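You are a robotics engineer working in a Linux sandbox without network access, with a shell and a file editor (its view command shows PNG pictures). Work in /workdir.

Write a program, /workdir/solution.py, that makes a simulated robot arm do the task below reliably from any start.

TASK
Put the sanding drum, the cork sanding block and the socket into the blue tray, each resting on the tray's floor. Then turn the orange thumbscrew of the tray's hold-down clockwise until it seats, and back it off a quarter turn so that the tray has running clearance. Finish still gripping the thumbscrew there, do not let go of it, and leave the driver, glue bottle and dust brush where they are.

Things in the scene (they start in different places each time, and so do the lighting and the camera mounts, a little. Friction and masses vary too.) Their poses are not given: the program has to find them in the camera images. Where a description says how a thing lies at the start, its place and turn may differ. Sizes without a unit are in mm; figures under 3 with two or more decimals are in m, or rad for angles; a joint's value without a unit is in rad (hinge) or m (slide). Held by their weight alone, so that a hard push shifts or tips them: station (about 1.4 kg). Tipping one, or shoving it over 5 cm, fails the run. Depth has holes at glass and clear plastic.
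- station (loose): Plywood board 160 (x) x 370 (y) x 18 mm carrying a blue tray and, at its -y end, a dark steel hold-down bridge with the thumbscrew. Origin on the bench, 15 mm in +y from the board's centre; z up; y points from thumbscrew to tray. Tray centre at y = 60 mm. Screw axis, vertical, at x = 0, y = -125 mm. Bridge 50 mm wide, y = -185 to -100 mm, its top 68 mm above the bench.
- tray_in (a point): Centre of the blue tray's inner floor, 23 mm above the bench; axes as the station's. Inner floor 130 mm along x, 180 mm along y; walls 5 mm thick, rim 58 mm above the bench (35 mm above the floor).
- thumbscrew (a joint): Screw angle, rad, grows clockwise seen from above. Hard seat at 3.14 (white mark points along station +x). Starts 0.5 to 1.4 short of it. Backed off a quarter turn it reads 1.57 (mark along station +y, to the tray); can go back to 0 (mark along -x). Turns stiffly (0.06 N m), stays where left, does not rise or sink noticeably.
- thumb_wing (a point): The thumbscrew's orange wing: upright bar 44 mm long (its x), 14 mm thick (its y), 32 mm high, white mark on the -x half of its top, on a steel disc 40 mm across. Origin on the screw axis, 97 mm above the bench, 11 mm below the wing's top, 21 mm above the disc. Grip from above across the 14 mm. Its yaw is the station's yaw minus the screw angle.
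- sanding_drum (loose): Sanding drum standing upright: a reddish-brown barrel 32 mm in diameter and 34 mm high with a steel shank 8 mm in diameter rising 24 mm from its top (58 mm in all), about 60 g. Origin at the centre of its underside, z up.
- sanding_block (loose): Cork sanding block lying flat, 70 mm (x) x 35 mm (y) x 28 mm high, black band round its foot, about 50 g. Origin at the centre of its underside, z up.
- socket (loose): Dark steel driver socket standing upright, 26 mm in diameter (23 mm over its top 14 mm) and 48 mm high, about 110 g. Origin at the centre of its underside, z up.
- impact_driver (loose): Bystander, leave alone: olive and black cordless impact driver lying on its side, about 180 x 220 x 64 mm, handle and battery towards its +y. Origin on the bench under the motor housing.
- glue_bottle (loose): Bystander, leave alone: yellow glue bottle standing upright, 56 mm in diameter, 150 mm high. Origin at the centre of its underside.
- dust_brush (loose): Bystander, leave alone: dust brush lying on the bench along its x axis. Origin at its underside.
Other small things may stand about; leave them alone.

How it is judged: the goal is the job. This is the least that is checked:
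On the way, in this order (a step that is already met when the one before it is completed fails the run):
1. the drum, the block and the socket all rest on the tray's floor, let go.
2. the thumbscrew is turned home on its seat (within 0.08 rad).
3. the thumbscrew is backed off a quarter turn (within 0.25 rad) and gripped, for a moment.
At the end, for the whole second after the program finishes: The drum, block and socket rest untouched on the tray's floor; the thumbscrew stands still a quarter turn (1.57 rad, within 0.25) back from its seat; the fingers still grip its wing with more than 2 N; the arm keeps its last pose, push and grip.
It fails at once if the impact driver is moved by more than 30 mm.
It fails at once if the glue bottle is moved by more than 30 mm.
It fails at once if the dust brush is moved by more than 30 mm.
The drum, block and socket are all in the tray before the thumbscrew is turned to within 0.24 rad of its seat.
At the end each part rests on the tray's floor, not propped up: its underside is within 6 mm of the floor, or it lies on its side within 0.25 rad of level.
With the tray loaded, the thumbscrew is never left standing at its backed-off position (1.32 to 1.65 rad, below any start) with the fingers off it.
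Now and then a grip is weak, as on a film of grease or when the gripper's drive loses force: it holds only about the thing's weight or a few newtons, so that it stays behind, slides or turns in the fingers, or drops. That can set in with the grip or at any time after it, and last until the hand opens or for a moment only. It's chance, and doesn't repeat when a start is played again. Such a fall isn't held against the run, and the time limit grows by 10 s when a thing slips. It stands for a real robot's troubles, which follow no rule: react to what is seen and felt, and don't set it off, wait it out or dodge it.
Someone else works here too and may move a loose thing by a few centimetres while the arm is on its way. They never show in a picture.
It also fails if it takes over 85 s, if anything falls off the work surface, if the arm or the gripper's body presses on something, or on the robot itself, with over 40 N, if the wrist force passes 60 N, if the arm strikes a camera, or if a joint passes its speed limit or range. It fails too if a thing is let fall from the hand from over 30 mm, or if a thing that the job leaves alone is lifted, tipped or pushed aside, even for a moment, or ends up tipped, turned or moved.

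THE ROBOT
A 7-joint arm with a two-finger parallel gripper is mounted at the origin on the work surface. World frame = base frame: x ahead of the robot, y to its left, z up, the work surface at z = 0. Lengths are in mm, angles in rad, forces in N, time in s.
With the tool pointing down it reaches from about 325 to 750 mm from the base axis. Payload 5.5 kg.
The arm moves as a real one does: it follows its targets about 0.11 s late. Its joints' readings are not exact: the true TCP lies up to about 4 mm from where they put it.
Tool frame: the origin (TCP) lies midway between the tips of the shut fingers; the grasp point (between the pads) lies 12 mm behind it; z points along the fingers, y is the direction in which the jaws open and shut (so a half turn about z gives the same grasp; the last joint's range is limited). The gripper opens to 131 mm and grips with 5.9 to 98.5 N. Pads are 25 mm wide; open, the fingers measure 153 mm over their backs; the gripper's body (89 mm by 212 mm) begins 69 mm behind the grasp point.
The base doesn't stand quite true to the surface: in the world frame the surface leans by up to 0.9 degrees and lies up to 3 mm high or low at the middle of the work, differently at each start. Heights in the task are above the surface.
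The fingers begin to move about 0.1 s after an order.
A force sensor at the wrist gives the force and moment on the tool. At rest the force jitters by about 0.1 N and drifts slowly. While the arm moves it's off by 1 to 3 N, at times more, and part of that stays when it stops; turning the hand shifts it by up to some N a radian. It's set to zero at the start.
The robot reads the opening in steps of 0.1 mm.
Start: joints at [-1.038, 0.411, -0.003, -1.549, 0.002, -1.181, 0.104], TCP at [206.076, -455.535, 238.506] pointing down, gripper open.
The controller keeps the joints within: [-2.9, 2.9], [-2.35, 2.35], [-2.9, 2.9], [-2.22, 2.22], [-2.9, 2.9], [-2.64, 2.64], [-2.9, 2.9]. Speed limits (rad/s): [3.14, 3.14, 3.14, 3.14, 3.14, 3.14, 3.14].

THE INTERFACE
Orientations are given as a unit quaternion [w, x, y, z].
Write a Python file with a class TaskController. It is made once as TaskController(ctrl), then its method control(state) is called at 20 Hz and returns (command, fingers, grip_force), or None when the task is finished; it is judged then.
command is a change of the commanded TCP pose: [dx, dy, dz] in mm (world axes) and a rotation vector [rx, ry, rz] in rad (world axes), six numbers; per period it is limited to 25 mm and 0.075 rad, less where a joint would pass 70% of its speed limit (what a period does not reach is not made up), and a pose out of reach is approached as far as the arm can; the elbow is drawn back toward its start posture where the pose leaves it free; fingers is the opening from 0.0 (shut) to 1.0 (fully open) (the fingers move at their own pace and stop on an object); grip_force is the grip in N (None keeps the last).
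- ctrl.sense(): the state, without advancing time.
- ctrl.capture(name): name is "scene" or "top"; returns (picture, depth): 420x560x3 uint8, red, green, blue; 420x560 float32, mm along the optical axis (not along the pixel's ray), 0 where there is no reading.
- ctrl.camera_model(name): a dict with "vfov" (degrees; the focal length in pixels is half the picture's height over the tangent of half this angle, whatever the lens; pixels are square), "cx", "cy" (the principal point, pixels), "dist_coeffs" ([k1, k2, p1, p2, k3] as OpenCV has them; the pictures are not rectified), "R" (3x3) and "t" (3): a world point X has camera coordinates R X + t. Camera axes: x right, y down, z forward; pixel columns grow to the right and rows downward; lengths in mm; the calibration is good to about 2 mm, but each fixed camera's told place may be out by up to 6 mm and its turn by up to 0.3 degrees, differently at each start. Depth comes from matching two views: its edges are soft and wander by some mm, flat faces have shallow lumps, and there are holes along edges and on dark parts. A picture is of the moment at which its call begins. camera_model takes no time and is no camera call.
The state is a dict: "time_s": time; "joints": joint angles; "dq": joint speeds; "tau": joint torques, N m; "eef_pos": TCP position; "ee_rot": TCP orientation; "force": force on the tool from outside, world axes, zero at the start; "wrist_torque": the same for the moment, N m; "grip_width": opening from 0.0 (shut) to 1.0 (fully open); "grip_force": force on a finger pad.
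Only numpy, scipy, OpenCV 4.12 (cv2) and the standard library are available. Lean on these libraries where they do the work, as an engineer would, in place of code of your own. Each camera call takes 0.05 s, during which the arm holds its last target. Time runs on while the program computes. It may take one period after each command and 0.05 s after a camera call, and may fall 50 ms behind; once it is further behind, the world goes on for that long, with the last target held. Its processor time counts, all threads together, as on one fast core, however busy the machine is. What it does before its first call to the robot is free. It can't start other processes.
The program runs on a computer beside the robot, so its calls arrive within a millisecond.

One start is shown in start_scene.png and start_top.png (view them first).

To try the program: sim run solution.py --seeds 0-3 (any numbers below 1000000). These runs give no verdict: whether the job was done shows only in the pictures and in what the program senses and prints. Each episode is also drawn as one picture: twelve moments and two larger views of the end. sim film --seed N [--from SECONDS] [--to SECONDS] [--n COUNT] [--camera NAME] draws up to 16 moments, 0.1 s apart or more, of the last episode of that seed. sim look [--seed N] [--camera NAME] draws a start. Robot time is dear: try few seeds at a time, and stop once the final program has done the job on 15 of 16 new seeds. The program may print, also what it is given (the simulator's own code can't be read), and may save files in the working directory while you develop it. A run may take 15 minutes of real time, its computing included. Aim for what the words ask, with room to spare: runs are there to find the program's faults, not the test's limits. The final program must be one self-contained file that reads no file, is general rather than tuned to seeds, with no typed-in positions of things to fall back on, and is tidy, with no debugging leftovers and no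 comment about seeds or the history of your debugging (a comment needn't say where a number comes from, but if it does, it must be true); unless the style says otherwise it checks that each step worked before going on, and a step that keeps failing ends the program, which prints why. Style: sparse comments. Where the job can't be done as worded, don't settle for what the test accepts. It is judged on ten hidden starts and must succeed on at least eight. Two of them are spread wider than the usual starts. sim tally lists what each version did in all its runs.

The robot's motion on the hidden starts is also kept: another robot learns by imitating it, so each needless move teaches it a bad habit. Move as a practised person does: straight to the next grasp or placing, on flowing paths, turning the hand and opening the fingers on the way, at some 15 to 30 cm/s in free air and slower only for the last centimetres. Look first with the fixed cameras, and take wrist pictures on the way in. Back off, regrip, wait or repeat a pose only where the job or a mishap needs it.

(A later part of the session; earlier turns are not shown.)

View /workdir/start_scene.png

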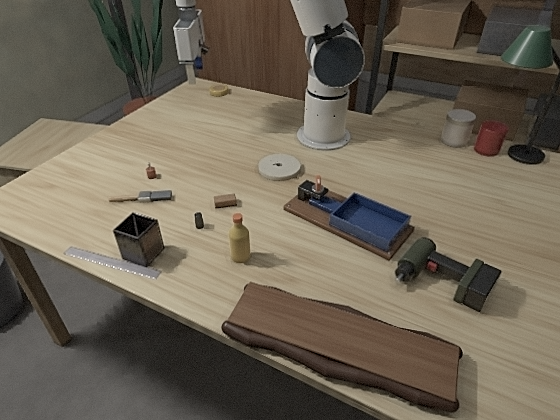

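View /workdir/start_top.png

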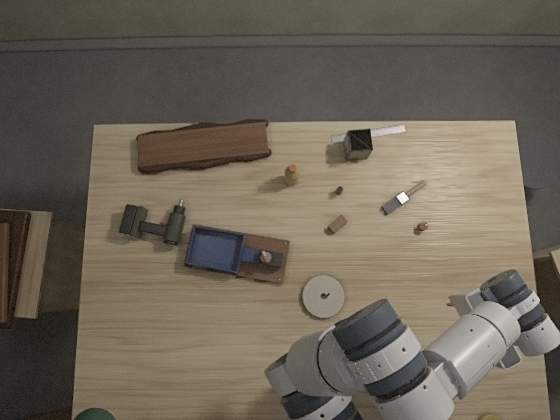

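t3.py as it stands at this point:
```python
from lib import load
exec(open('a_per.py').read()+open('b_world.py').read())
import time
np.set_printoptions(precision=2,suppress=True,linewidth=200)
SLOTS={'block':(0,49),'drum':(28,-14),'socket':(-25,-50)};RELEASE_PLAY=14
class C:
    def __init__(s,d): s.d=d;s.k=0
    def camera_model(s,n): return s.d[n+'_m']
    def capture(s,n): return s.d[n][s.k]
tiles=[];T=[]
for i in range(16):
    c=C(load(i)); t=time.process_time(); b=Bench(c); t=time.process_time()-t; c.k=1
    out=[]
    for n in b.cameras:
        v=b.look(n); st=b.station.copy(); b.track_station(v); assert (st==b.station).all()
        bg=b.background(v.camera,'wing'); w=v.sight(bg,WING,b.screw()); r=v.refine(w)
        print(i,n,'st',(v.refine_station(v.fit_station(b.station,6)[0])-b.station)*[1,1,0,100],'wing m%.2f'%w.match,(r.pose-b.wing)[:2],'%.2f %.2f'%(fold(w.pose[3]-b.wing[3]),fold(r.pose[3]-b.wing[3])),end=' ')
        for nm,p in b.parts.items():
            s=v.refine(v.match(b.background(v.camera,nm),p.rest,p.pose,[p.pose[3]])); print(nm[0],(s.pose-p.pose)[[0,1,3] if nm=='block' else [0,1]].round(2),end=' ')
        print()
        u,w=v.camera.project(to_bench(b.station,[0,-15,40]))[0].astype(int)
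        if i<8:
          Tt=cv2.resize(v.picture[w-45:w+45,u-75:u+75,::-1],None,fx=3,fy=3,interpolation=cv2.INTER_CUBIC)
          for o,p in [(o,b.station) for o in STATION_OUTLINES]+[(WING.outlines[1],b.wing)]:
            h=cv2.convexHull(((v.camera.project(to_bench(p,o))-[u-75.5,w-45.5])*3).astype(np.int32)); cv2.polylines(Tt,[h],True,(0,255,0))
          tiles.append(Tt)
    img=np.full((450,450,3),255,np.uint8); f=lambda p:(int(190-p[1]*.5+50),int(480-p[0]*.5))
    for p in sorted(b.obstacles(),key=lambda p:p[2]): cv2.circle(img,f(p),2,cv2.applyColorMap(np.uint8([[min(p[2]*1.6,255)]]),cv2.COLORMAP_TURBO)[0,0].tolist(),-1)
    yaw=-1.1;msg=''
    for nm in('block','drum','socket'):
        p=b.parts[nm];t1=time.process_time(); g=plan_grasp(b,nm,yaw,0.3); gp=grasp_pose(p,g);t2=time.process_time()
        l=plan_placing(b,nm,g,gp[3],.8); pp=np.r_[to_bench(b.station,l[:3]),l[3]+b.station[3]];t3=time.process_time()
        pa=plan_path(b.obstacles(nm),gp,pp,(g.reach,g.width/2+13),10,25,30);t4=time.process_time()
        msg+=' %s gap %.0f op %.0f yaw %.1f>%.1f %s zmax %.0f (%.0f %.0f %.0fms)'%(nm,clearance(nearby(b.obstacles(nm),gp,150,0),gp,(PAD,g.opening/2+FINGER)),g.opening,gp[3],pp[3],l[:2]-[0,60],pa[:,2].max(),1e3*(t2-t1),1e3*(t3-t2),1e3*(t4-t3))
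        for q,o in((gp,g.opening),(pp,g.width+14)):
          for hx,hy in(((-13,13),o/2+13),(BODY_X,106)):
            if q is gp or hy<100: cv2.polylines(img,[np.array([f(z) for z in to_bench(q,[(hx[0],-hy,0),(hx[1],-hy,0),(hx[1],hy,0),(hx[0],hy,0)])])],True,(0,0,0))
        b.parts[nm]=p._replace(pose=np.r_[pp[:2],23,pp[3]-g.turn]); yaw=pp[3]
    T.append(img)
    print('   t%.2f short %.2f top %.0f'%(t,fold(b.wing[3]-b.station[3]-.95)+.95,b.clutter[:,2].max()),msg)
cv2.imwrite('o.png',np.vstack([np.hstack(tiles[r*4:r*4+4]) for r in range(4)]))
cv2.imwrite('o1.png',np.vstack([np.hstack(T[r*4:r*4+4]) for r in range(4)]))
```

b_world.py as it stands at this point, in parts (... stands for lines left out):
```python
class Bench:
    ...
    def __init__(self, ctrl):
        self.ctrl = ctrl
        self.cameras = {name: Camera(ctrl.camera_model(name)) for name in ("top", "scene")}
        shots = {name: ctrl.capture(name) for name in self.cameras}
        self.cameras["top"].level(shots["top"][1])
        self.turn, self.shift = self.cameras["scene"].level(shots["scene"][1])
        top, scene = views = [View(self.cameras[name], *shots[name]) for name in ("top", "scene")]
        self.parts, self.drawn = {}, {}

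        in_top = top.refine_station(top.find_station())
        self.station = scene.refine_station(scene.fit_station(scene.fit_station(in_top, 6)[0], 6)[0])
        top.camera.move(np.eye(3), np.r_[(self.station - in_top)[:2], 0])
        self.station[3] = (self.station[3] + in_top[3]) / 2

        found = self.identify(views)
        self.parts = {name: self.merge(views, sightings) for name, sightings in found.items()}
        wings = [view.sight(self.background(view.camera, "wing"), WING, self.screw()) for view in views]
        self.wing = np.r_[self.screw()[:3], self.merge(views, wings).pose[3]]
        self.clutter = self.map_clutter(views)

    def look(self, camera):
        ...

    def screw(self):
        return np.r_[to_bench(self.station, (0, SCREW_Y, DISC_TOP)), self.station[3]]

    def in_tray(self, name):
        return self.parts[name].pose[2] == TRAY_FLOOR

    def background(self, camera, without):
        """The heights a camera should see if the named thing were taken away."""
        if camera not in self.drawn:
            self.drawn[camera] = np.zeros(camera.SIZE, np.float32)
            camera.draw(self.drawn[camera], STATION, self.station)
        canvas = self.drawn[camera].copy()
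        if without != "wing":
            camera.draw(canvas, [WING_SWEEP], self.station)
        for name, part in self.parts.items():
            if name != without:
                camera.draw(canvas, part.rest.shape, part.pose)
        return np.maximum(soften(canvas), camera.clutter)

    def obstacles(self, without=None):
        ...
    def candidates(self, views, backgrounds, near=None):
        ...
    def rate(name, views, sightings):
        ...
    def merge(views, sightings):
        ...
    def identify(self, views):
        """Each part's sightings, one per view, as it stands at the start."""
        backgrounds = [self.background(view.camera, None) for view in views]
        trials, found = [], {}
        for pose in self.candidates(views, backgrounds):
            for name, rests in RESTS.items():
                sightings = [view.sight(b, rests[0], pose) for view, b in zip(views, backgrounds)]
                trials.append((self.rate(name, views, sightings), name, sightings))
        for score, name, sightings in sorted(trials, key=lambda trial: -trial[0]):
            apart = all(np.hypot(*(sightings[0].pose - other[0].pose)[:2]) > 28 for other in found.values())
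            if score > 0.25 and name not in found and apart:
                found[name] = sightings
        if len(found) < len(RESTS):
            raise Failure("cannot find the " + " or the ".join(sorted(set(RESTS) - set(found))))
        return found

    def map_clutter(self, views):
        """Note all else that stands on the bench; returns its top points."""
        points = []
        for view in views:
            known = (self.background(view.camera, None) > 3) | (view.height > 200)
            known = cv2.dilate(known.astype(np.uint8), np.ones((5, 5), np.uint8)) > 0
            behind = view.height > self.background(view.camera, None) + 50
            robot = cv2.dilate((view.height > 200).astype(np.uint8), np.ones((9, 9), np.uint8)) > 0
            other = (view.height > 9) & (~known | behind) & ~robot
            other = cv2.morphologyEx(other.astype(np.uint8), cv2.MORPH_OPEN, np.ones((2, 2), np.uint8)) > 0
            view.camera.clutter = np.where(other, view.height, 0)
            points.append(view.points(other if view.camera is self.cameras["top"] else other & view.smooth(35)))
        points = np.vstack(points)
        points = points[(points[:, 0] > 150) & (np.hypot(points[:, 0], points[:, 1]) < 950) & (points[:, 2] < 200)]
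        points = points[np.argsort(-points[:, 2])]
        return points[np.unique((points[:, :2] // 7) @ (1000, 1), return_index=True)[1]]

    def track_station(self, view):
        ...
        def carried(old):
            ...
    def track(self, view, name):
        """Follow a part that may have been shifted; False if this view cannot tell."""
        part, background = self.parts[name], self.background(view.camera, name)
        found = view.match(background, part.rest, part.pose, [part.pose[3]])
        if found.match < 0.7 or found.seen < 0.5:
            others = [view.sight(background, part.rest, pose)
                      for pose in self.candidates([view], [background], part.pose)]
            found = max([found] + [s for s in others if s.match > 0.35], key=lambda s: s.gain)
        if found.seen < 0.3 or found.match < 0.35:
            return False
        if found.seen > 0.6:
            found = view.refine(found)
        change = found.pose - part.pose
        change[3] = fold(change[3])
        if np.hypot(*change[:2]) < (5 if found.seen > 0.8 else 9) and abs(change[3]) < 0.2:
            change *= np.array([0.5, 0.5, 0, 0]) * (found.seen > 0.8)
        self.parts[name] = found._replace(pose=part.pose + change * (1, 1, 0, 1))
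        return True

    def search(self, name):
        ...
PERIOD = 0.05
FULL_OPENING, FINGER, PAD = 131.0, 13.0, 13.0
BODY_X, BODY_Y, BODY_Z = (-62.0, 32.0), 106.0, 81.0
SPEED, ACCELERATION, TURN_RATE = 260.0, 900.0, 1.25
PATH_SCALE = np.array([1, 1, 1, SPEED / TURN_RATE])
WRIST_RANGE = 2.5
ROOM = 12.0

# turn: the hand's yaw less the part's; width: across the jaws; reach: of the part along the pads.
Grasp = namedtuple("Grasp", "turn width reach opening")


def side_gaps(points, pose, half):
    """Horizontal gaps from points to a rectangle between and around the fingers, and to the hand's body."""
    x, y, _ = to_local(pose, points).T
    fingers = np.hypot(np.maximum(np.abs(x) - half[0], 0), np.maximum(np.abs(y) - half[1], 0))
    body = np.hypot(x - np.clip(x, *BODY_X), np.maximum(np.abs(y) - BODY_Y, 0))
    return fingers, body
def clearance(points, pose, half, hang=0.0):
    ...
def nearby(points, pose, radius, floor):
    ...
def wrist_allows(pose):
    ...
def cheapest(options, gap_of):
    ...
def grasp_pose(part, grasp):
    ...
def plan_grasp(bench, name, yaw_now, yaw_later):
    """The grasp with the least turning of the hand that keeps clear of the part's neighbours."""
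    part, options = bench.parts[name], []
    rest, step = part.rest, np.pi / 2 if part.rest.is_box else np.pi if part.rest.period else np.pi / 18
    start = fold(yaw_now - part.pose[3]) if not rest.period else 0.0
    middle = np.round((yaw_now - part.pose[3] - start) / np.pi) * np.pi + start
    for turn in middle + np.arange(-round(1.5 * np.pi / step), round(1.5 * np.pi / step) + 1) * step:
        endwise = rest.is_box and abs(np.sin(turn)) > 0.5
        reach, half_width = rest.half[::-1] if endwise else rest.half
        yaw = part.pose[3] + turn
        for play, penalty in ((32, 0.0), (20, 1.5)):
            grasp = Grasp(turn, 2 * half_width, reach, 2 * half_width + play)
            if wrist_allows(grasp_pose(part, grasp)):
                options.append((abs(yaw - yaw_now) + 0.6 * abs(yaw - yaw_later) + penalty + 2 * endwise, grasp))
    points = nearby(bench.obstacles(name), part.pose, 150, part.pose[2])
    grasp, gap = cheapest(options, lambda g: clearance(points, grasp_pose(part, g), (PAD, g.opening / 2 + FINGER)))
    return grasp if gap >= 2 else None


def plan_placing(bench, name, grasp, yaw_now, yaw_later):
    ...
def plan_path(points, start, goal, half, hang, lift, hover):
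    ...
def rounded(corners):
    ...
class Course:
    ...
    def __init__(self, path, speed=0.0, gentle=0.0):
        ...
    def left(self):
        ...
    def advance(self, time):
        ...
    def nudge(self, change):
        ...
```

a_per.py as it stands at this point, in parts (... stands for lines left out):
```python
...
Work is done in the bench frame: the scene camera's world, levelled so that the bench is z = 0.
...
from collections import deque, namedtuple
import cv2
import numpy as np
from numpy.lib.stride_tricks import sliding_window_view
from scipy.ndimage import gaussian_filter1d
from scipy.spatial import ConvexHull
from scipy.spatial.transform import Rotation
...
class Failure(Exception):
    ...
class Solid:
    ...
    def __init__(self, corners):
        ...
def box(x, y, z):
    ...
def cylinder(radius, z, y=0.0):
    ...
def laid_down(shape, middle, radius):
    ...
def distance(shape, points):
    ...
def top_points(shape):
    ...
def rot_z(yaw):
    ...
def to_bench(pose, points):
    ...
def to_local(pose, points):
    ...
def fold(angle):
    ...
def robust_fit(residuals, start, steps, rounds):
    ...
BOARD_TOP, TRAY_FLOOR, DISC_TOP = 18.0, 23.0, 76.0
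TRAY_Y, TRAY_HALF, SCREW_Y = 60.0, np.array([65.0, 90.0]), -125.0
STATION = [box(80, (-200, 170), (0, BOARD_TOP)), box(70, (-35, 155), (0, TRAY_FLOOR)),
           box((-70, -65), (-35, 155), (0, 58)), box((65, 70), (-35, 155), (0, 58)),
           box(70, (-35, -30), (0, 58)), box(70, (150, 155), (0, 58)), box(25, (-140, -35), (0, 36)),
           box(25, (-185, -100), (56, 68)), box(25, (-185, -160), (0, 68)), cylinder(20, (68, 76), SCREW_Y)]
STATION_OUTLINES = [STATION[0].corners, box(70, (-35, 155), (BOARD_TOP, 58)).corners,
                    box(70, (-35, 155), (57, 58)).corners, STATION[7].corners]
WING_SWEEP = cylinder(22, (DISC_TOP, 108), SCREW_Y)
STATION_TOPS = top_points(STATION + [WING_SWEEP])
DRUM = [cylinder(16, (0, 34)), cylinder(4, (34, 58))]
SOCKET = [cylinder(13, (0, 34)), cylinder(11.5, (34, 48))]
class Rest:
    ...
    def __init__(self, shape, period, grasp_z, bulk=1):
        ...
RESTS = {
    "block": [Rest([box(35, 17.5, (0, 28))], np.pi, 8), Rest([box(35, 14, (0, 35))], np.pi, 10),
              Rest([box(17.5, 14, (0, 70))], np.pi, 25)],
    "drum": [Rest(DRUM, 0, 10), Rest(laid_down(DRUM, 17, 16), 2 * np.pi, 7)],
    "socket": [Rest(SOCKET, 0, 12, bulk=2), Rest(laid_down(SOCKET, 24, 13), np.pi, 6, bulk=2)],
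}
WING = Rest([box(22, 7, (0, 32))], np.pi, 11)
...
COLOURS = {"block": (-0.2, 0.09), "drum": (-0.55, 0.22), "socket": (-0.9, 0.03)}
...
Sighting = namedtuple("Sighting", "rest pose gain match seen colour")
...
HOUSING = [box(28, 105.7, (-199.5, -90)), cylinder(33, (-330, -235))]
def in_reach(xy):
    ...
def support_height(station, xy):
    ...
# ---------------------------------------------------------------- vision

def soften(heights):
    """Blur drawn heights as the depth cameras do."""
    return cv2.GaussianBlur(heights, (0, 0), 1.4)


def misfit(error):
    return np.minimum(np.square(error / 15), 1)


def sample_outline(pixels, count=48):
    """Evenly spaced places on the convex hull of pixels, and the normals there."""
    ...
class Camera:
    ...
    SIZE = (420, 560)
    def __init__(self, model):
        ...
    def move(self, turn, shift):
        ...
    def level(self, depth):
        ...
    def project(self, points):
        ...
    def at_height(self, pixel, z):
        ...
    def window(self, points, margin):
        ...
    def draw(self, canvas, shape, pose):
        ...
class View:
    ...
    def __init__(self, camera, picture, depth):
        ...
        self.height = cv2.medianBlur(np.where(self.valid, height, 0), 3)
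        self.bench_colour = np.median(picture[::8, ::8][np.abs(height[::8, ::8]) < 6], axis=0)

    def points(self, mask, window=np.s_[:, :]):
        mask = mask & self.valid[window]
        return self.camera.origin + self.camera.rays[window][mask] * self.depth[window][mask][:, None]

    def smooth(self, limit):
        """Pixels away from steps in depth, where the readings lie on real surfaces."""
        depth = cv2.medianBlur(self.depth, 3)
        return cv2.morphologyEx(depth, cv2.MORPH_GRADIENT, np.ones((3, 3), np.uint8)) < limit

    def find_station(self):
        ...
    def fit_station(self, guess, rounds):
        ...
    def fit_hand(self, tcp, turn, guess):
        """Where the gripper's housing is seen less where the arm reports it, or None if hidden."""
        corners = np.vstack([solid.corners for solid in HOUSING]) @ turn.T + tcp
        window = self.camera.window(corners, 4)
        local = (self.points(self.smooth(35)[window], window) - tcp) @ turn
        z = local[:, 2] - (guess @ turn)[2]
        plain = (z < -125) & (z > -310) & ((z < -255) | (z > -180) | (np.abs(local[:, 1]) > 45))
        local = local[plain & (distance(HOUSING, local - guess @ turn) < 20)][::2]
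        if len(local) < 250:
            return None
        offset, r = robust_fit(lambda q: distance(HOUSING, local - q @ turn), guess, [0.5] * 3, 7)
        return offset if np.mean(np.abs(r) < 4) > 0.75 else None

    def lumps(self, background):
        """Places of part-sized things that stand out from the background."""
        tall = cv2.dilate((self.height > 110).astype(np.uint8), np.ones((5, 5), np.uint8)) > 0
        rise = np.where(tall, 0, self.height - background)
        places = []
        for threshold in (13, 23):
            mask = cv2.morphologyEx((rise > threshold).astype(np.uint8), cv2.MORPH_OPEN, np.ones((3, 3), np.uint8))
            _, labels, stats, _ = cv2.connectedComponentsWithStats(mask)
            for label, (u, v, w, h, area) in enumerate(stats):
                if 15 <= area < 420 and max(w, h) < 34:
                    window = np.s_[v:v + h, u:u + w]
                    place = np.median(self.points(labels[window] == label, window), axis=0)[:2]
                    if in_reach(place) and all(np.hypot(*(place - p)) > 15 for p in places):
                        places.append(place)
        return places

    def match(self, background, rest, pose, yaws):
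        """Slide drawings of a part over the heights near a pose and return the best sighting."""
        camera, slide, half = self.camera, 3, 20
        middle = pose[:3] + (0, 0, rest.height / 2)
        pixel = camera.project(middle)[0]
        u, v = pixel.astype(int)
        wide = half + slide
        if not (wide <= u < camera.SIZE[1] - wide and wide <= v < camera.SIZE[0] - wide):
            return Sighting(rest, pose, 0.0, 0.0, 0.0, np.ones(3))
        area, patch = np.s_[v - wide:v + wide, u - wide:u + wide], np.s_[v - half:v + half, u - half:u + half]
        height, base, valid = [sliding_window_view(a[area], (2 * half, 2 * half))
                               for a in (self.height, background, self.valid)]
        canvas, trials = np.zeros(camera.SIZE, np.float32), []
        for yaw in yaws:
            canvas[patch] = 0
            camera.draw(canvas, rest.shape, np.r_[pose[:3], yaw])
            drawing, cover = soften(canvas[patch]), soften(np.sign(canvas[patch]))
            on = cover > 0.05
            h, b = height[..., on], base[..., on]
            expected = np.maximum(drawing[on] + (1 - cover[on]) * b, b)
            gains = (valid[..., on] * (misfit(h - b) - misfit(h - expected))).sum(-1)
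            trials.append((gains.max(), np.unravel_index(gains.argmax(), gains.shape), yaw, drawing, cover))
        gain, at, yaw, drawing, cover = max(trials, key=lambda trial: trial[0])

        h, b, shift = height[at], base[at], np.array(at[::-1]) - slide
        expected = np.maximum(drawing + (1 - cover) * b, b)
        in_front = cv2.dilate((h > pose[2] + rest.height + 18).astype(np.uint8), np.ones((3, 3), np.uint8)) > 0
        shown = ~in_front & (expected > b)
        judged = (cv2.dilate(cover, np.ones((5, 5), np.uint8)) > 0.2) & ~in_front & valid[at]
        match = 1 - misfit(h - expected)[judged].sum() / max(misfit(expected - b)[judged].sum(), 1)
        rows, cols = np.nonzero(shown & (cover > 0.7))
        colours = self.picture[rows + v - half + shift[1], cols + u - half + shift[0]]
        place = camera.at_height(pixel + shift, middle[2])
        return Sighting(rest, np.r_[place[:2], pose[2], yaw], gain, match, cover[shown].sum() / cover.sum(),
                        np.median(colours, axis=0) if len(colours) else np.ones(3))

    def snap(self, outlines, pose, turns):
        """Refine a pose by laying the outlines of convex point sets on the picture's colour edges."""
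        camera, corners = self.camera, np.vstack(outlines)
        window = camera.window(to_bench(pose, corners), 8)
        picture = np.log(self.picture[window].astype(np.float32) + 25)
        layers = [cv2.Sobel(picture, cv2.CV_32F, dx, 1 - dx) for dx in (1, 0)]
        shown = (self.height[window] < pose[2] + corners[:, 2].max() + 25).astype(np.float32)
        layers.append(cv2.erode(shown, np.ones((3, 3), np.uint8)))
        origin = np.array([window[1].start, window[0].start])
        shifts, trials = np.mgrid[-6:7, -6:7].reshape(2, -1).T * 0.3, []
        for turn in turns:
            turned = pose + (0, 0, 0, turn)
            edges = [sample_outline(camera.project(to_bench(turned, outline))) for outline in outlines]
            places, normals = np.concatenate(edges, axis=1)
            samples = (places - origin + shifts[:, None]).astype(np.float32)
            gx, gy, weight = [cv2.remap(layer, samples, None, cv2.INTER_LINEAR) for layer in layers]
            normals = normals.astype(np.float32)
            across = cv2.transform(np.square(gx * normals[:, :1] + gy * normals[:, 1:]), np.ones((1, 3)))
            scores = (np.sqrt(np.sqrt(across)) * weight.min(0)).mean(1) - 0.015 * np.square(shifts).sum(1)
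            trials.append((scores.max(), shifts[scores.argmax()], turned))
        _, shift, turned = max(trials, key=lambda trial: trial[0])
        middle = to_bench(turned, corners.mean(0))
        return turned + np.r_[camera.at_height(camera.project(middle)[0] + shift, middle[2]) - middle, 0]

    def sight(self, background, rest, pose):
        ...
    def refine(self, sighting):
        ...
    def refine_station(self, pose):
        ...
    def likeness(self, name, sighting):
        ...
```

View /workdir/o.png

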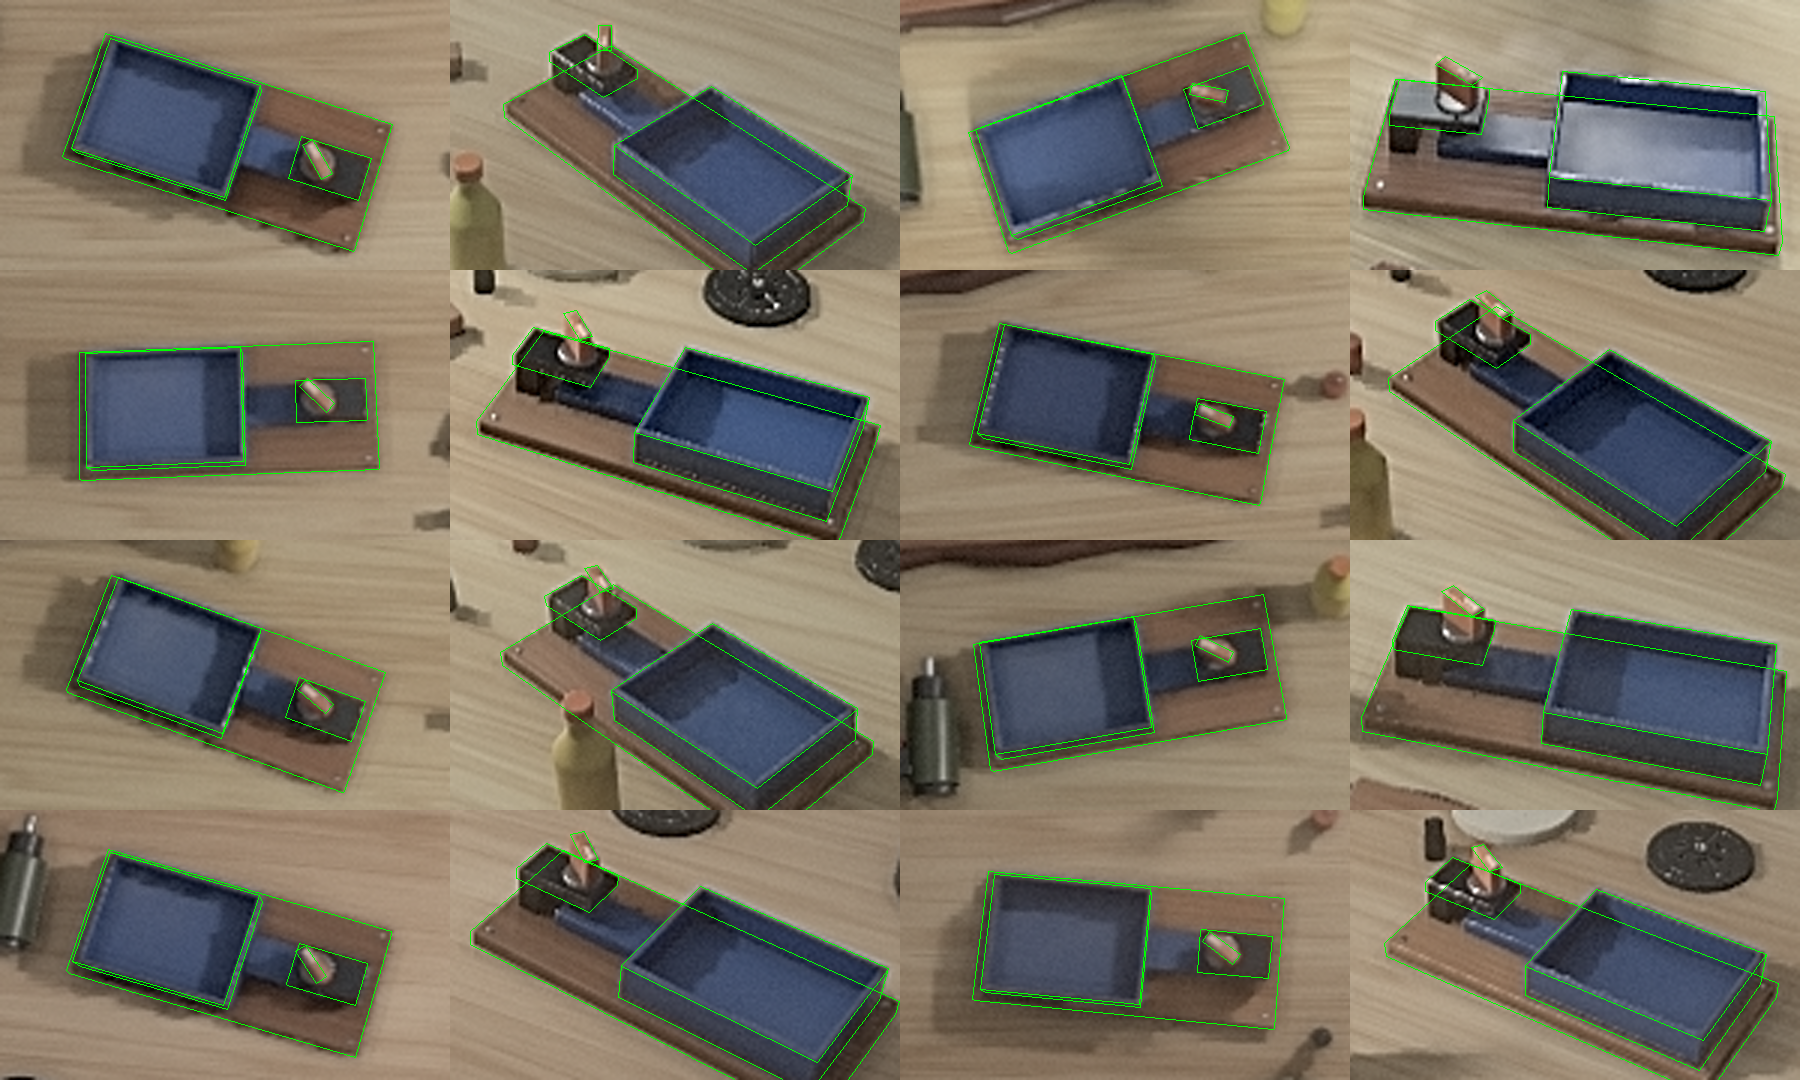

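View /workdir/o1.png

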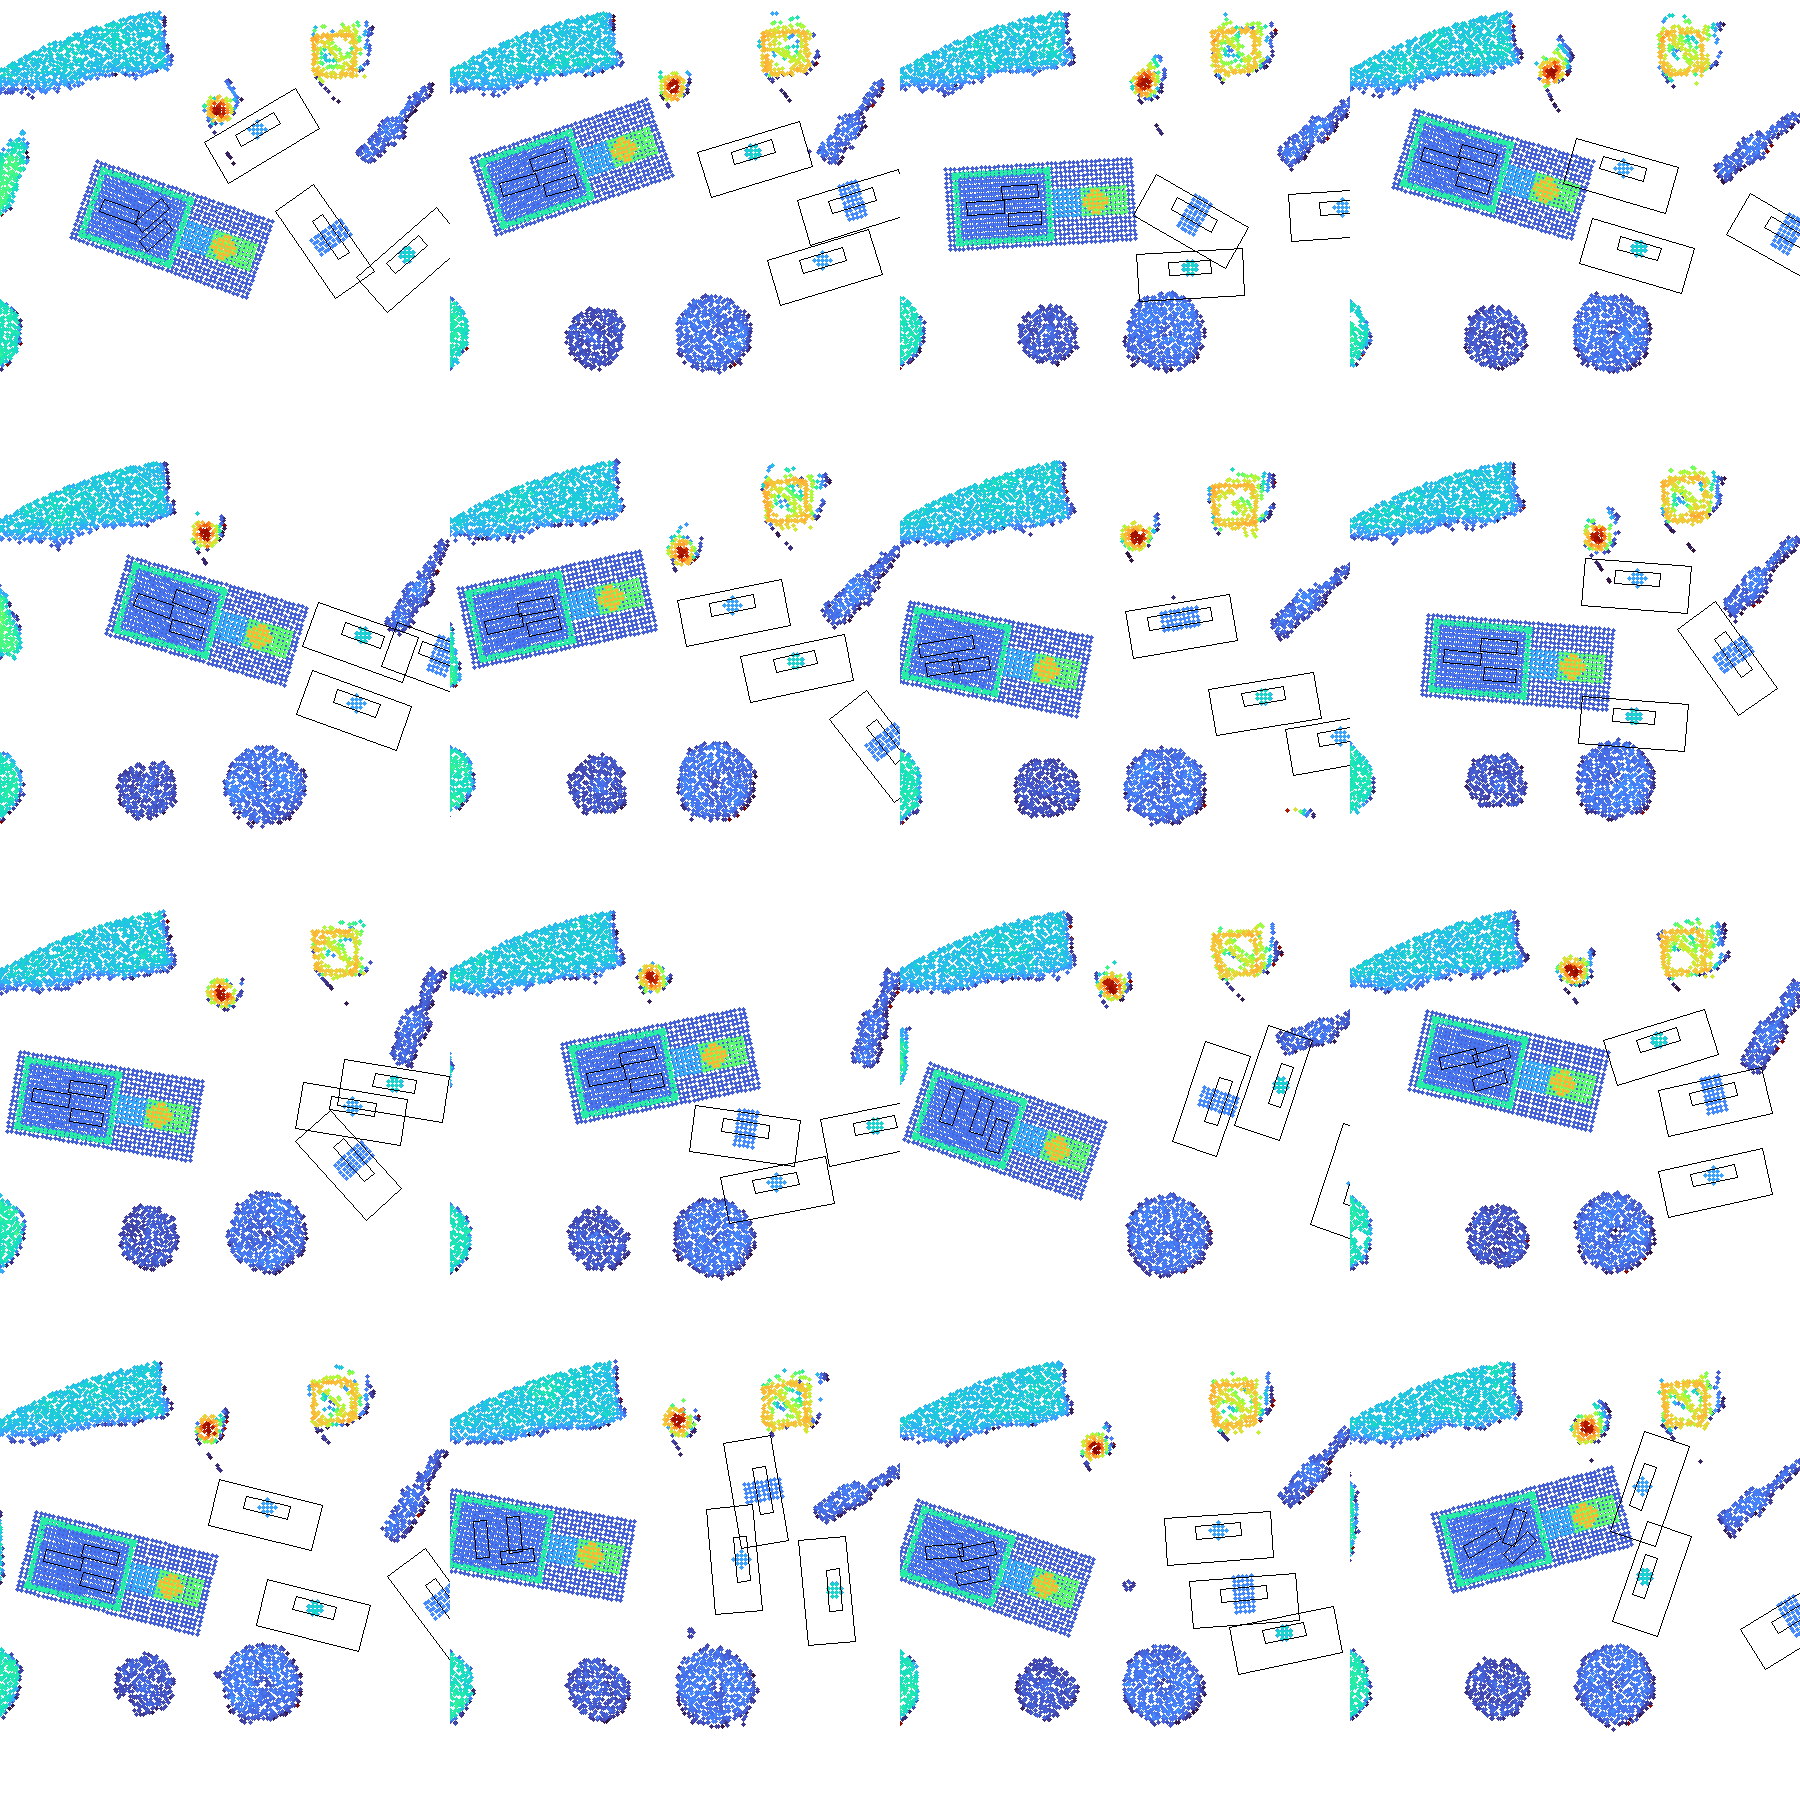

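```bash
cd /workdir; python3 - <<'E'
s=open('b_world.py').read()
s=s.replace('''        self.parts = {name: self.merge(views, sightings) for name, sightings in found.items()}
        wings = [view.sight(self.background(view.camera, "wing"), WING, self.screw()) for view in views]
        self.wing = np.r_[self.screw()[:3], self.merge(views, wings).pose[3]]
        self.clutter = self.map_clutter(views)
''','''        self.wing = self.screw()
        self.wing[3] = top.snap(WING.outlines, self.wing, np.linspace(0.3, 1.6, 27))[3]
        gaps = [scene.refine(b).pose - top.refine(a).pose for a, b in found.values() if min(a.seen, b.seen) > 0.8]
        if len(gaps) > 1:
            top.camera.move(np.eye(3), np.r_[np.median(gaps, axis=0)[:2], 0])
        self.parts = {name: self.merge(views, found[name]) for name in RESTS}
        self.clutter = self.map_clutter(views, ctrl.sense()["eef_pos"])
''')
a=s.index('    def map_clutter');b=s.index('        points = np.vstack(points)')
s=s[:a]+'''    def map_clutter(self, views, tcp):
        """Note all else that stands on the bench; returns its top points."""
        points = []
        for view in views:
            known = self.background(view.camera)
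            robot = grow(view.height > 200, 4)
            robot[view.camera.window(box(90, 90, (0, 100)).corners + tcp, 0)] = True
            other = (view.height > 9) & ~robot & (~grow(known > 3, 2) | (view.height > known + 50))
            other = grow(~grow(~other, 1), 1)
            view.camera.clutter = np.where(other, view.height, 0)
            points.append(view.points(other if view.camera is self.cameras["top"] else other & ~grow(~view.smooth(), 1)))
'''+s[b:]
s=s.replace("def background(self, camera, without):","def background(self, camera, without=None):").replace("self.background(view.camera, None)","self.background(view.camera)")
s=s.replace('''            camera.draw(self.drawn[camera], STATION, self.station)''','''            camera.draw(self.drawn[camera], STATION + [WING_SWEEP], self.station)''').replace('''        if without != "wing":
            camera.draw(canvas, [WING_SWEEP], self.station)
''','').replace("if the named thing were","if the named part were")
s=s.replace("found = max([found] + [s for s in others if s.match > 0.35], key=lambda s: s.gain)","found = max([found] + others, key=lambda s: view.likeness(name, s) + 0.3 * s.seen - (s.seen < 0.3))")
s=s.replace('''Grasp = namedtuple("Grasp", "turn width reach opening")''','''Grasp = namedtuple("Grasp", "turn width reach opening")
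RELEASE_PLAY = 14.0
SLOTS = {"block": (0, 49), "drum": (-28, -38), "socket": (28, -38)}''').replace("2 * endwise","4 * endwise")
s=s.replace('''    grasp, gap = cheapest(options, lambda g: clearance(points, grasp_pose(part, g), (PAD, g.opening / 2 + FINGER)))
    return grasp if gap >= 2 else None
''','''    return cheapest(options, lambda g: clearance(points, grasp_pose(part, g), (PAD, g.opening / 2 + FINGER)))
''').replace("that keeps clear of the part's neighbours.","that clears the part's neighbours, and its gap to them.")
open('b_world.py','w').write(s)
s=open('a_per.py').read()
s=s.replace("def misfit(",'''def grow(mask, pixels):
    return cv2.dilate(mask.astype(np.uint8), np.ones((2 * pixels + 1,) * 2, np.uint8)) > 0


def misfit(''')
s=s.replace("def smooth(self, limit)","def smooth(self)").replace("np.uint8)) < limit","np.uint8)) < 35").replace("self.smooth(35)","self.smooth()")
s=s.replace('''        tall = cv2.dilate((self.height > 110).astype(np.uint8), np.ones((5, 5), np.uint8)) > 0
        rise = np.where(tall, 0''','''        rise = np.where(grow(self.height > 110, 2), 0''')
s=s.replace("cv2.dilate((h > pose[2] + rest.height + 18).astype(np.uint8), np.ones((3, 3), np.uint8)) > 0","grow(h > pose[2] + rest.height + 18, 1)")
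s=s.replace("(cv2.dilate(cover, np.ones((5, 5), np.uint8)) > 0.2)","grow(cover > 0.2, 2)")
s=s.replace('''        shown = (self.height[window] < pose[2] + corners[:, 2].max() + 25).astype(np.float32)
        layers.append(cv2.erode(shown, np.ones((3, 3), np.uint8)))
''','''        layers.append((~grow(self.height[window] > pose[2] + corners[:, 2].max() + 25, 1)).astype(np.float32))
''')
s=s.replace('''            mask = cv2.morphologyEx((rise > threshold).astype(np.uint8), cv2.MORPH_OPEN, np.ones((3, 3), np.uint8))
''','''            mask = grow(~grow(rise < threshold, 1), 1).astype(np.uint8)
''')
open('a_per.py','w').write(s)
E
cat > c_task.py <<'E'


# ---------------------------------------------------------------- the arm

LAG = 0.155
DOWN = np.diag([1.0, -1.0, -1.0])
PART_GRIP, WING_GRIP = 18.0, 40.0


class Arm:
    """Turns a target pose in the bench frame into commands, and the robot's state into that frame."""

    def __init__(self, bench, state):
        self.turn, self.shift = bench.turn, bench.shift
        self.offset, self.offset_seen, self.offset_fits = np.zeros(3), np.zeros(3), 0
        self.trim, self.trimming = np.zeros(3), True
        self.opening, self.grip = state["grip_width"] * FULL_OPENING, PART_GRIP
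        self.history, self.force_at_rest = deque(maxlen=12), np.zeros(3)
        self.target = np.r_[0, 0, 0, state["joints"][0] - state["joints"][6]]
        self.read(state)
        self.target = self.pose.copy()
        self.sent = (np.array(state["eef_pos"]), self.attitude(state))

    @staticmethod
    def attitude(state):
        return Rotation.from_quat(np.roll(state["ee_rot"], -1))

    def reported(self, state):
        """The TCP's place and turn in the bench frame, as the joints have it."""
        return self.turn @ state["eef_pos"] + self.shift, self.turn @ self.attitude(state).as_matrix()

    def read(self, state):
        tcp, turn = self.reported(state)
        yaw_error = np.angle((turn[0, 0] + 1j * turn[1, 0]) * np.exp(-1j * self.target[3]))
        self.pose = np.r_[tcp + self.offset, self.target[3] + yaw_error]
        self.time, self.width, self.squeeze = state["time_s"], state["grip_width"] * FULL_OPENING, state["grip_force"]
        self.force, self.twist = state["force"] - self.force_at_rest, state["wrist_torque"][2]
        if self.trimming:
            self.force_at_rest += 0.15 * np.clip(self.force, -1.5, 1.5)
            if len(self.history) > 4:
                times, *axes = np.transpose(self.history)
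                due = np.array([np.interp(self.time - LAG, times, axis) for axis in axes])
                self.trim = np.clip(self.trim + 0.12 * np.clip(due - state["eef_pos"], -4, 4), -12, 12)

    def calibrate(self, view, state):
        offset = view.fit_hand(*self.reported(state), self.offset_seen)
        if offset is not None:
            self.offset_fits += 1
            self.offset_seen += (offset - self.offset_seen) / min(self.offset_fits, 3)

    def command(self, time):
        if self.trimming:
            self.offset += np.clip(self.offset_seen - self.offset, -1.2, 1.2)
        tcp = (self.target[:3] - self.offset - self.shift) @ self.turn
        self.history.append((time, *tcp))
        step = tcp + self.trim - self.sent[0]
        spin = (Rotation.from_matrix(self.turn.T @ rot_z(self.target[3]) @ DOWN) * self.sent[1].inv()).as_rotvec()
        step *= 24 / max(np.linalg.norm(step), 24)
        spin *= 0.074 / max(np.linalg.norm(spin), 0.074)
        self.sent = (self.sent[0] + step, Rotation.from_rotvec(spin) * self.sent[1])
        return np.r_[step, spin], float(np.clip(self.opening / FULL_OPENING, 0, 1)), self.grip


# ---------------------------------------------------------------- the job

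class Mishap(Exception):
    """A step went wrong in a way that another try may mend."""


class TaskController:
    """Runs the job as a generator that yields once per control period."""

    def __init__(self, ctrl):
        self.ctrl, self.job = ctrl, self.run()
        self.bench = self.arm = None

    def control(self, state):
        if self.arm:
            self.arm.read(state)
        try:
            next(self.job)
        except StopIteration:
            return None
        except Failure as failure:
            print(f"Stopped: {failure}")
            return None
        return self.arm.command(self.ctrl.sense()["time_s"])

    def run(self):
        self.bench = Bench(self.ctrl)
        self.arm = Arm(self.bench, self.ctrl.sense())
        yield from self.load_tray()
        yield from self.set_thumbscrew()
        print("Done: tray loaded, thumbscrew seated, backed off a quarter turn and held.")

    def note(self, text):
        print(f"{self.arm.time:.1f} s: {text}")

    # ------------------------------------------------------------ moving

    def wait(self, seconds):
        for _ in range(round(seconds / PERIOD)):
            yield

    def glance(self, camera, parts):
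        """Take a picture on the way, and bring the hand, the station and the named parts up to date."""
        state = self.ctrl.sense()
        view = self.bench.look(camera)
        if camera == "scene":
            self.arm.calibrate(view, state)
            self.bench.track_station(view)
        for name in parts:
            self.bench.track(view, name)

    def travel(self, aim, route, looks=(), parts=(), watch=lambda course: False):
        """Go to aim() along route(goal), following the goal as pictures move it.

        looks are (distance left, camera) pairs. watch(course) may end the move by returning True.
        """
        arm, goal = self.arm, aim()
        course = Course(route(goal), gentle=35)
        pending, due = sorted(looks, reverse=True), None
        while course.left > 0.2:
            if watch(course):
                return
            if np.linalg.norm(arm.force) > 14:
                arm.target = arm.pose + (0, 0, 3, 0)
                raise Mishap("the hand met something")
            time = PERIOD
            if due:
                self.glance(due, parts)
                due, time, change = None, 1.5 * PERIOD, aim() - goal
                goal = goal + change
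                if np.linalg.norm(change * PATH_SCALE / (1, 1, 1, 4)) < max(8, 0.08 * course.left):
                    course.nudge(change)
                else:
                    course = Course(route(goal), speed=course.speed * min(course.left / 250, 1), gentle=35)
                    pending = pending or sorted(looks)[:1]
            elif pending and course.left < pending[0][0]:
                due, time = pending.pop(0)[1], 1.5 * PERIOD
            arm.target = course.advance(time)
            yield

    def rise(self, height):
        start = self.arm.target
        if start[2] < height:
            yield from self.travel(lambda: np.r_[start[:2], height, start[3]], lambda goal: rounded([start, goal]))

    def close(self, grip):
        """Shut the fingers and wait until they have come to rest."""
        arm = self.arm
        arm.opening, arm.grip = 0.0, grip
        yield from self.wait(0.15)
        for _ in range(25):
            before = arm.width
            yield
            if abs(arm.width - before) < 0.4:
                return

    def release(self, play):
        arm = self.arm
        arm.opening = arm.width + play
        for _ in range(12):
            yield
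            if arm.width > arm.opening - 0.6 * play:
                return

    # ------------------------------------------------------------ loading the tray

    def wing_yaw(self):
        """The hand's yaw for the wing, such that the wrist can make the whole turn."""
        wing, station = self.bench.wing, self.bench.station
        middle = station[3] + np.pi / 4
        return wing[3] + np.pi * np.round((np.arctan2(wing[1], wing[0]) - middle) / np.pi)

    def load_tray(self):
        bench, arm = self.bench, self.arm
        tries = dict.fromkeys(RESTS, 0)
        todo = list(RESTS)
        while todo:
            plans = {name: plan_grasp(bench, name, arm.target[3], self.wing_yaw()) for name in todo}
            name = max(todo, key=lambda n: min(plans[n][1], 0.75 * ROOM))
            tries[name] += 1
            if tries[name] > 4:
                raise Failure(f"could not bring the {name} into the tray")
            try:
                grasp = yield from self.pick(name, todo)
                yield from self.place(name, grasp, self.wing_yaw())
                todo.remove(name)
            except Mishap as mishap:
                self.note(f"{name}: {mishap}")
                if (yield from self.recover(name)):
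                    todo.remove(name)

    def pick(self, name, watched):
        bench, arm = self.bench, self.arm
        grasp, planned_for = None, np.full(4, np.inf)

        def aim():
            nonlocal grasp, planned_for
            part = bench.parts[name]
            if np.abs(part.pose - planned_for).max() > 6 or abs(part.pose[3] - planned_for[3]) > 0.1:
                yaw = arm.target[3] if grasp is None else planned_for[3] + grasp.turn
                (grasp, gap), planned_for = plan_grasp(bench, name, yaw, self.wing_yaw()), part.pose
                if gap < 0.5:
                    raise Failure(f"no room for the fingers around the {name}")
            return grasp_pose(part, grasp)

        def route(goal):
            half = (PAD, max(grasp.opening, min(arm.width, 70)) / 2 + FINGER)
            return plan_path(bench.obstacles(), arm.target, goal, half, 0, 0, 60)

        def open_when_clear(course):
            if course.done > 70 or arm.pose[2] > 85 or course.left < 90:
                arm.opening = grasp.opening

        yield from self.travel(aim, route, [(190, "scene"), (75, "scene")], watched, open_when_clear)
        yield from self.close(PART_GRIP)
        if not 20 < arm.width < grasp.width + 8 or arm.width < grasp.width - 7:
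            raise Mishap(f"the fingers stopped at {arm.width:.0f} mm")
        return grasp

    def place(self, name, grasp, yaw_later):
        bench, arm = self.bench, self.arm
        part, held = bench.parts[name], arm.width
        slot = plan_placing(bench, name, grasp, arm.target[3], yaw_later)
        half = (max(grasp.reach, PAD), grasp.width / 2 + FINGER)

        def aim():
            return np.r_[to_bench(bench.station, slot[:3] + (0, 0, 3)), bench.station[3] + slot[3]]

        def route(goal):
            return plan_path(bench.obstacles(name), arm.target, goal, half, part.rest.grasp_z, 20, 50)

        def touched(course=None):
            if arm.width < held - 8:
                raise Mishap("it slipped from the fingers")
            low = arm.pose[2] < slot[2] + 15
            arm.trimming = not low or (course is not None and course.done < course.left)
            return not arm.trimming and arm.force[2] > 3

        yield from self.travel(aim, route, [(130, "scene")], watch=touched)
        while not touched() and arm.target[2] > slot[2] - 6:
            arm.target = arm.target - (0, 0, 20 * PERIOD, 0)
            yield
        arm.target[2] = max(arm.target[2], arm.pose[2])
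        yield from self.release(RELEASE_PLAY)
        arm.trimming = True
        bench.parts[name] = part._replace(pose=np.r_[arm.pose[:2], TRAY_FLOOR, arm.pose[3] - grasp.turn])

    def recover(self, name):
        """Let go, and find the part again; True if it has come to rest on the tray's floor."""
        bench, arm = self.bench, self.arm
        arm.trimming, arm.opening = True, max(arm.width + 10, 50)
        yield from self.wait(0.25)
        yield from self.rise(125)
        last = None
        for _ in range(8):
            found = bench.search(name)
            if found and last and np.hypot(*(found.pose - last.pose)[:2]) < 4:
                bench.parts[name] = found
                return bench.in_tray(name) and found.match > 0.5
            last = found
            yield from self.wait(0.2)
        raise Failure(f"cannot find the {name} again")

    # ------------------------------------------------------------ the thumbscrew

    def set_thumbscrew(self):
        bench, arm = self.bench, self.arm
        arm.opening = 48.0

        def aim():
            return np.r_[bench.wing[:2], DISC_TOP + WING.grasp_z, self.wing_yaw()]

        def route(goal):
            return plan_path(bench.obstacles(), arm.target, goal, (PAD, 24 + FINGER), 0, 0, 45)

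        yield from self.travel(aim, route, [(150, "scene"), (60, "scene")])
        arm.trimming = False
        yield from self.close(WING_GRIP)
        seat = arm.target[3] - (bench.wing[3] - bench.station[3])
        rest = arm.twist
        speed = 0.0
        while arm.twist - rest < 0.2 and arm.target[3] > seat - 0.25:
            speed = min(speed + 0.25, 1.1, np.sqrt(0.15 ** 2 + 2 * 3.0 * max(arm.target[3] - seat - 0.06, 0)))
            self.give_way()
            arm.target[3] -= speed * PERIOD
            yield
        goal, speed = arm.pose[3] + np.pi / 2, 0.0
        arm.target[3] = arm.pose[3]
        while arm.target[3] < goal:
            speed = min(speed + 0.25, 1.1, np.sqrt(0.05 ** 2 + 2 * 3.0 * (goal - arm.target[3])))
            self.give_way()
            arm.target[3] = min(arm.target[3] + speed * PERIOD, goal)
            yield
        yield from self.wait(0.3)

    def give_way(self):
        force = self.arm.force[:2]
        self.arm.target[:2] += np.clip(0.04 * (force - np.clip(force, -2, 2)), -0.5, 0.5)
E
cat > dev_tail.py <<'E'


import pickle, time as _t, os
_Base=TaskController
class _Ctrl:
    def __init__(s,c): s.c=c; s.shots=[]
    def sense(s): return s.c.sense()
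    def camera_model(s,n): return s.c.camera_model(n)
    def capture(s,n):
        st=s.c.sense(); r=s.c.capture(n); s.shots.append((n,st,r)); return r
class TaskController(_Base):
    def __init__(s,ctrl):
        super().__init__(_Ctrl(ctrl)); s.log=[]; s.gl=[]
    def glance(s,camera,parts,*a):
        old={n:p.pose for n,p in s.bench.parts.items()}; t=_t.process_time(); st=s.bench.station
        r=super().glance(camera,parts,*a)
        s.gl.append((s.arm.time,camera,s.arm.pose.round(0),s.arm.offset_seen.round(1),(s.bench.station-st).round(2),{n:((p.pose-old[n]).round(2),round(float(p.match),2),round(float(p.seen),2)) for n,p in s.bench.parts.items() if n in parts},round(_t.process_time()-t,3)))
        return r
    def control(s,state):
        r=super().control(state); a=s.arm
        if a:
            names=[];g=s.job
            while g is not None and hasattr(g,'gi_code'): names.append(g.gi_code.co_name); g=g.gi_yieldfrom
            s.log.append(dict(t=a.time,pose=a.pose.copy(),target=a.target.copy(),f=a.force.copy(),tw=a.twist,w=a.width,sq=a.squeeze,op=a.opening,trim=a.trim.copy(),ph='/'.join(names[2:] or names),st=state,parts={n:p.pose for n,p in s.bench.parts.items()},station=s.bench.station))
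        if r is None:
            for n in('top','scene'): s.ctrl.capture(n)
            f='logs/%d_%d.pk'%(_t.time(),os.getpid()); print('LOG',f)
            pickle.dump(dict(log=s.log,gl=s.gl,shots=s.ctrl.shots,m={n:s.ctrl.camera_model(n) for n in('top','scene')}),open(f,'wb'))
        return r
E
cat > show.py <<'E'
import pickle,sys,numpy as np
np.set_printoptions(precision=2,suppress=True,linewidth=220)
d=pickle.load(open(sys.argv[1],'rb'))
if len(sys.argv)==2:
    for g in d['gl']: print('%.2f'%g[0],*g[1:])
    p=None
    for l in d['log']:
        if l['ph']!=p: p=l['ph']; print('%.2f'%l['t'],p,l['pose'],'w %.1f sq %.1f'%(l['w'],l['sq']),l['f'])
else:
  for l in d['log']:
    if float(sys.argv[2])<=l['t']<=float(sys.argv[3]): print('%.2f'%l['t'],l['ph'],l['pose'],(l['target']-l['pose']),'F',l['f'].round(1),'tw %.2f w %.1f sq %.1f'%(l['tw'],l['w'],l['sq']),l['trim'].round(1))
E
mkdir -p logs; cat a_per.py b_world.py c_task.py > solution.py; cat solution.py dev_tail.py > dev.py; sim run dev.py --seeds 0-1
```

```text
seed 0: ran (24.91 s, 0.26 s of it while the program computed)
  peaks (forces smoothed over 0.04 s; joint_speed as a share of its limit): {'wrist_N': 39.46, 'joint_speed': 0.44}
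  printed:
    Done: tray loaded, thumbscrew seated, backed off a quarter turn and held.
    LOG logs/1799214887_11137.pk
seed 1: ran (27.44 s, 0.24 s of it while the program computed)
  peaks (forces smoothed over 0.04 s; joint_speed as a share of its limit): {'wrist_N': 23.38, 'joint_speed': 0.44}
  printed:
    Done: tray loaded, thumbscrew seated, backed off a quarter turn and held.
    LOG logs/1799214888_11136.pk
seed 0 drawn, picture: /workdir/pics/film_22_0.png
seed 1 drawn, picture: /workdir/pics/film_22_1.png
2 run
```

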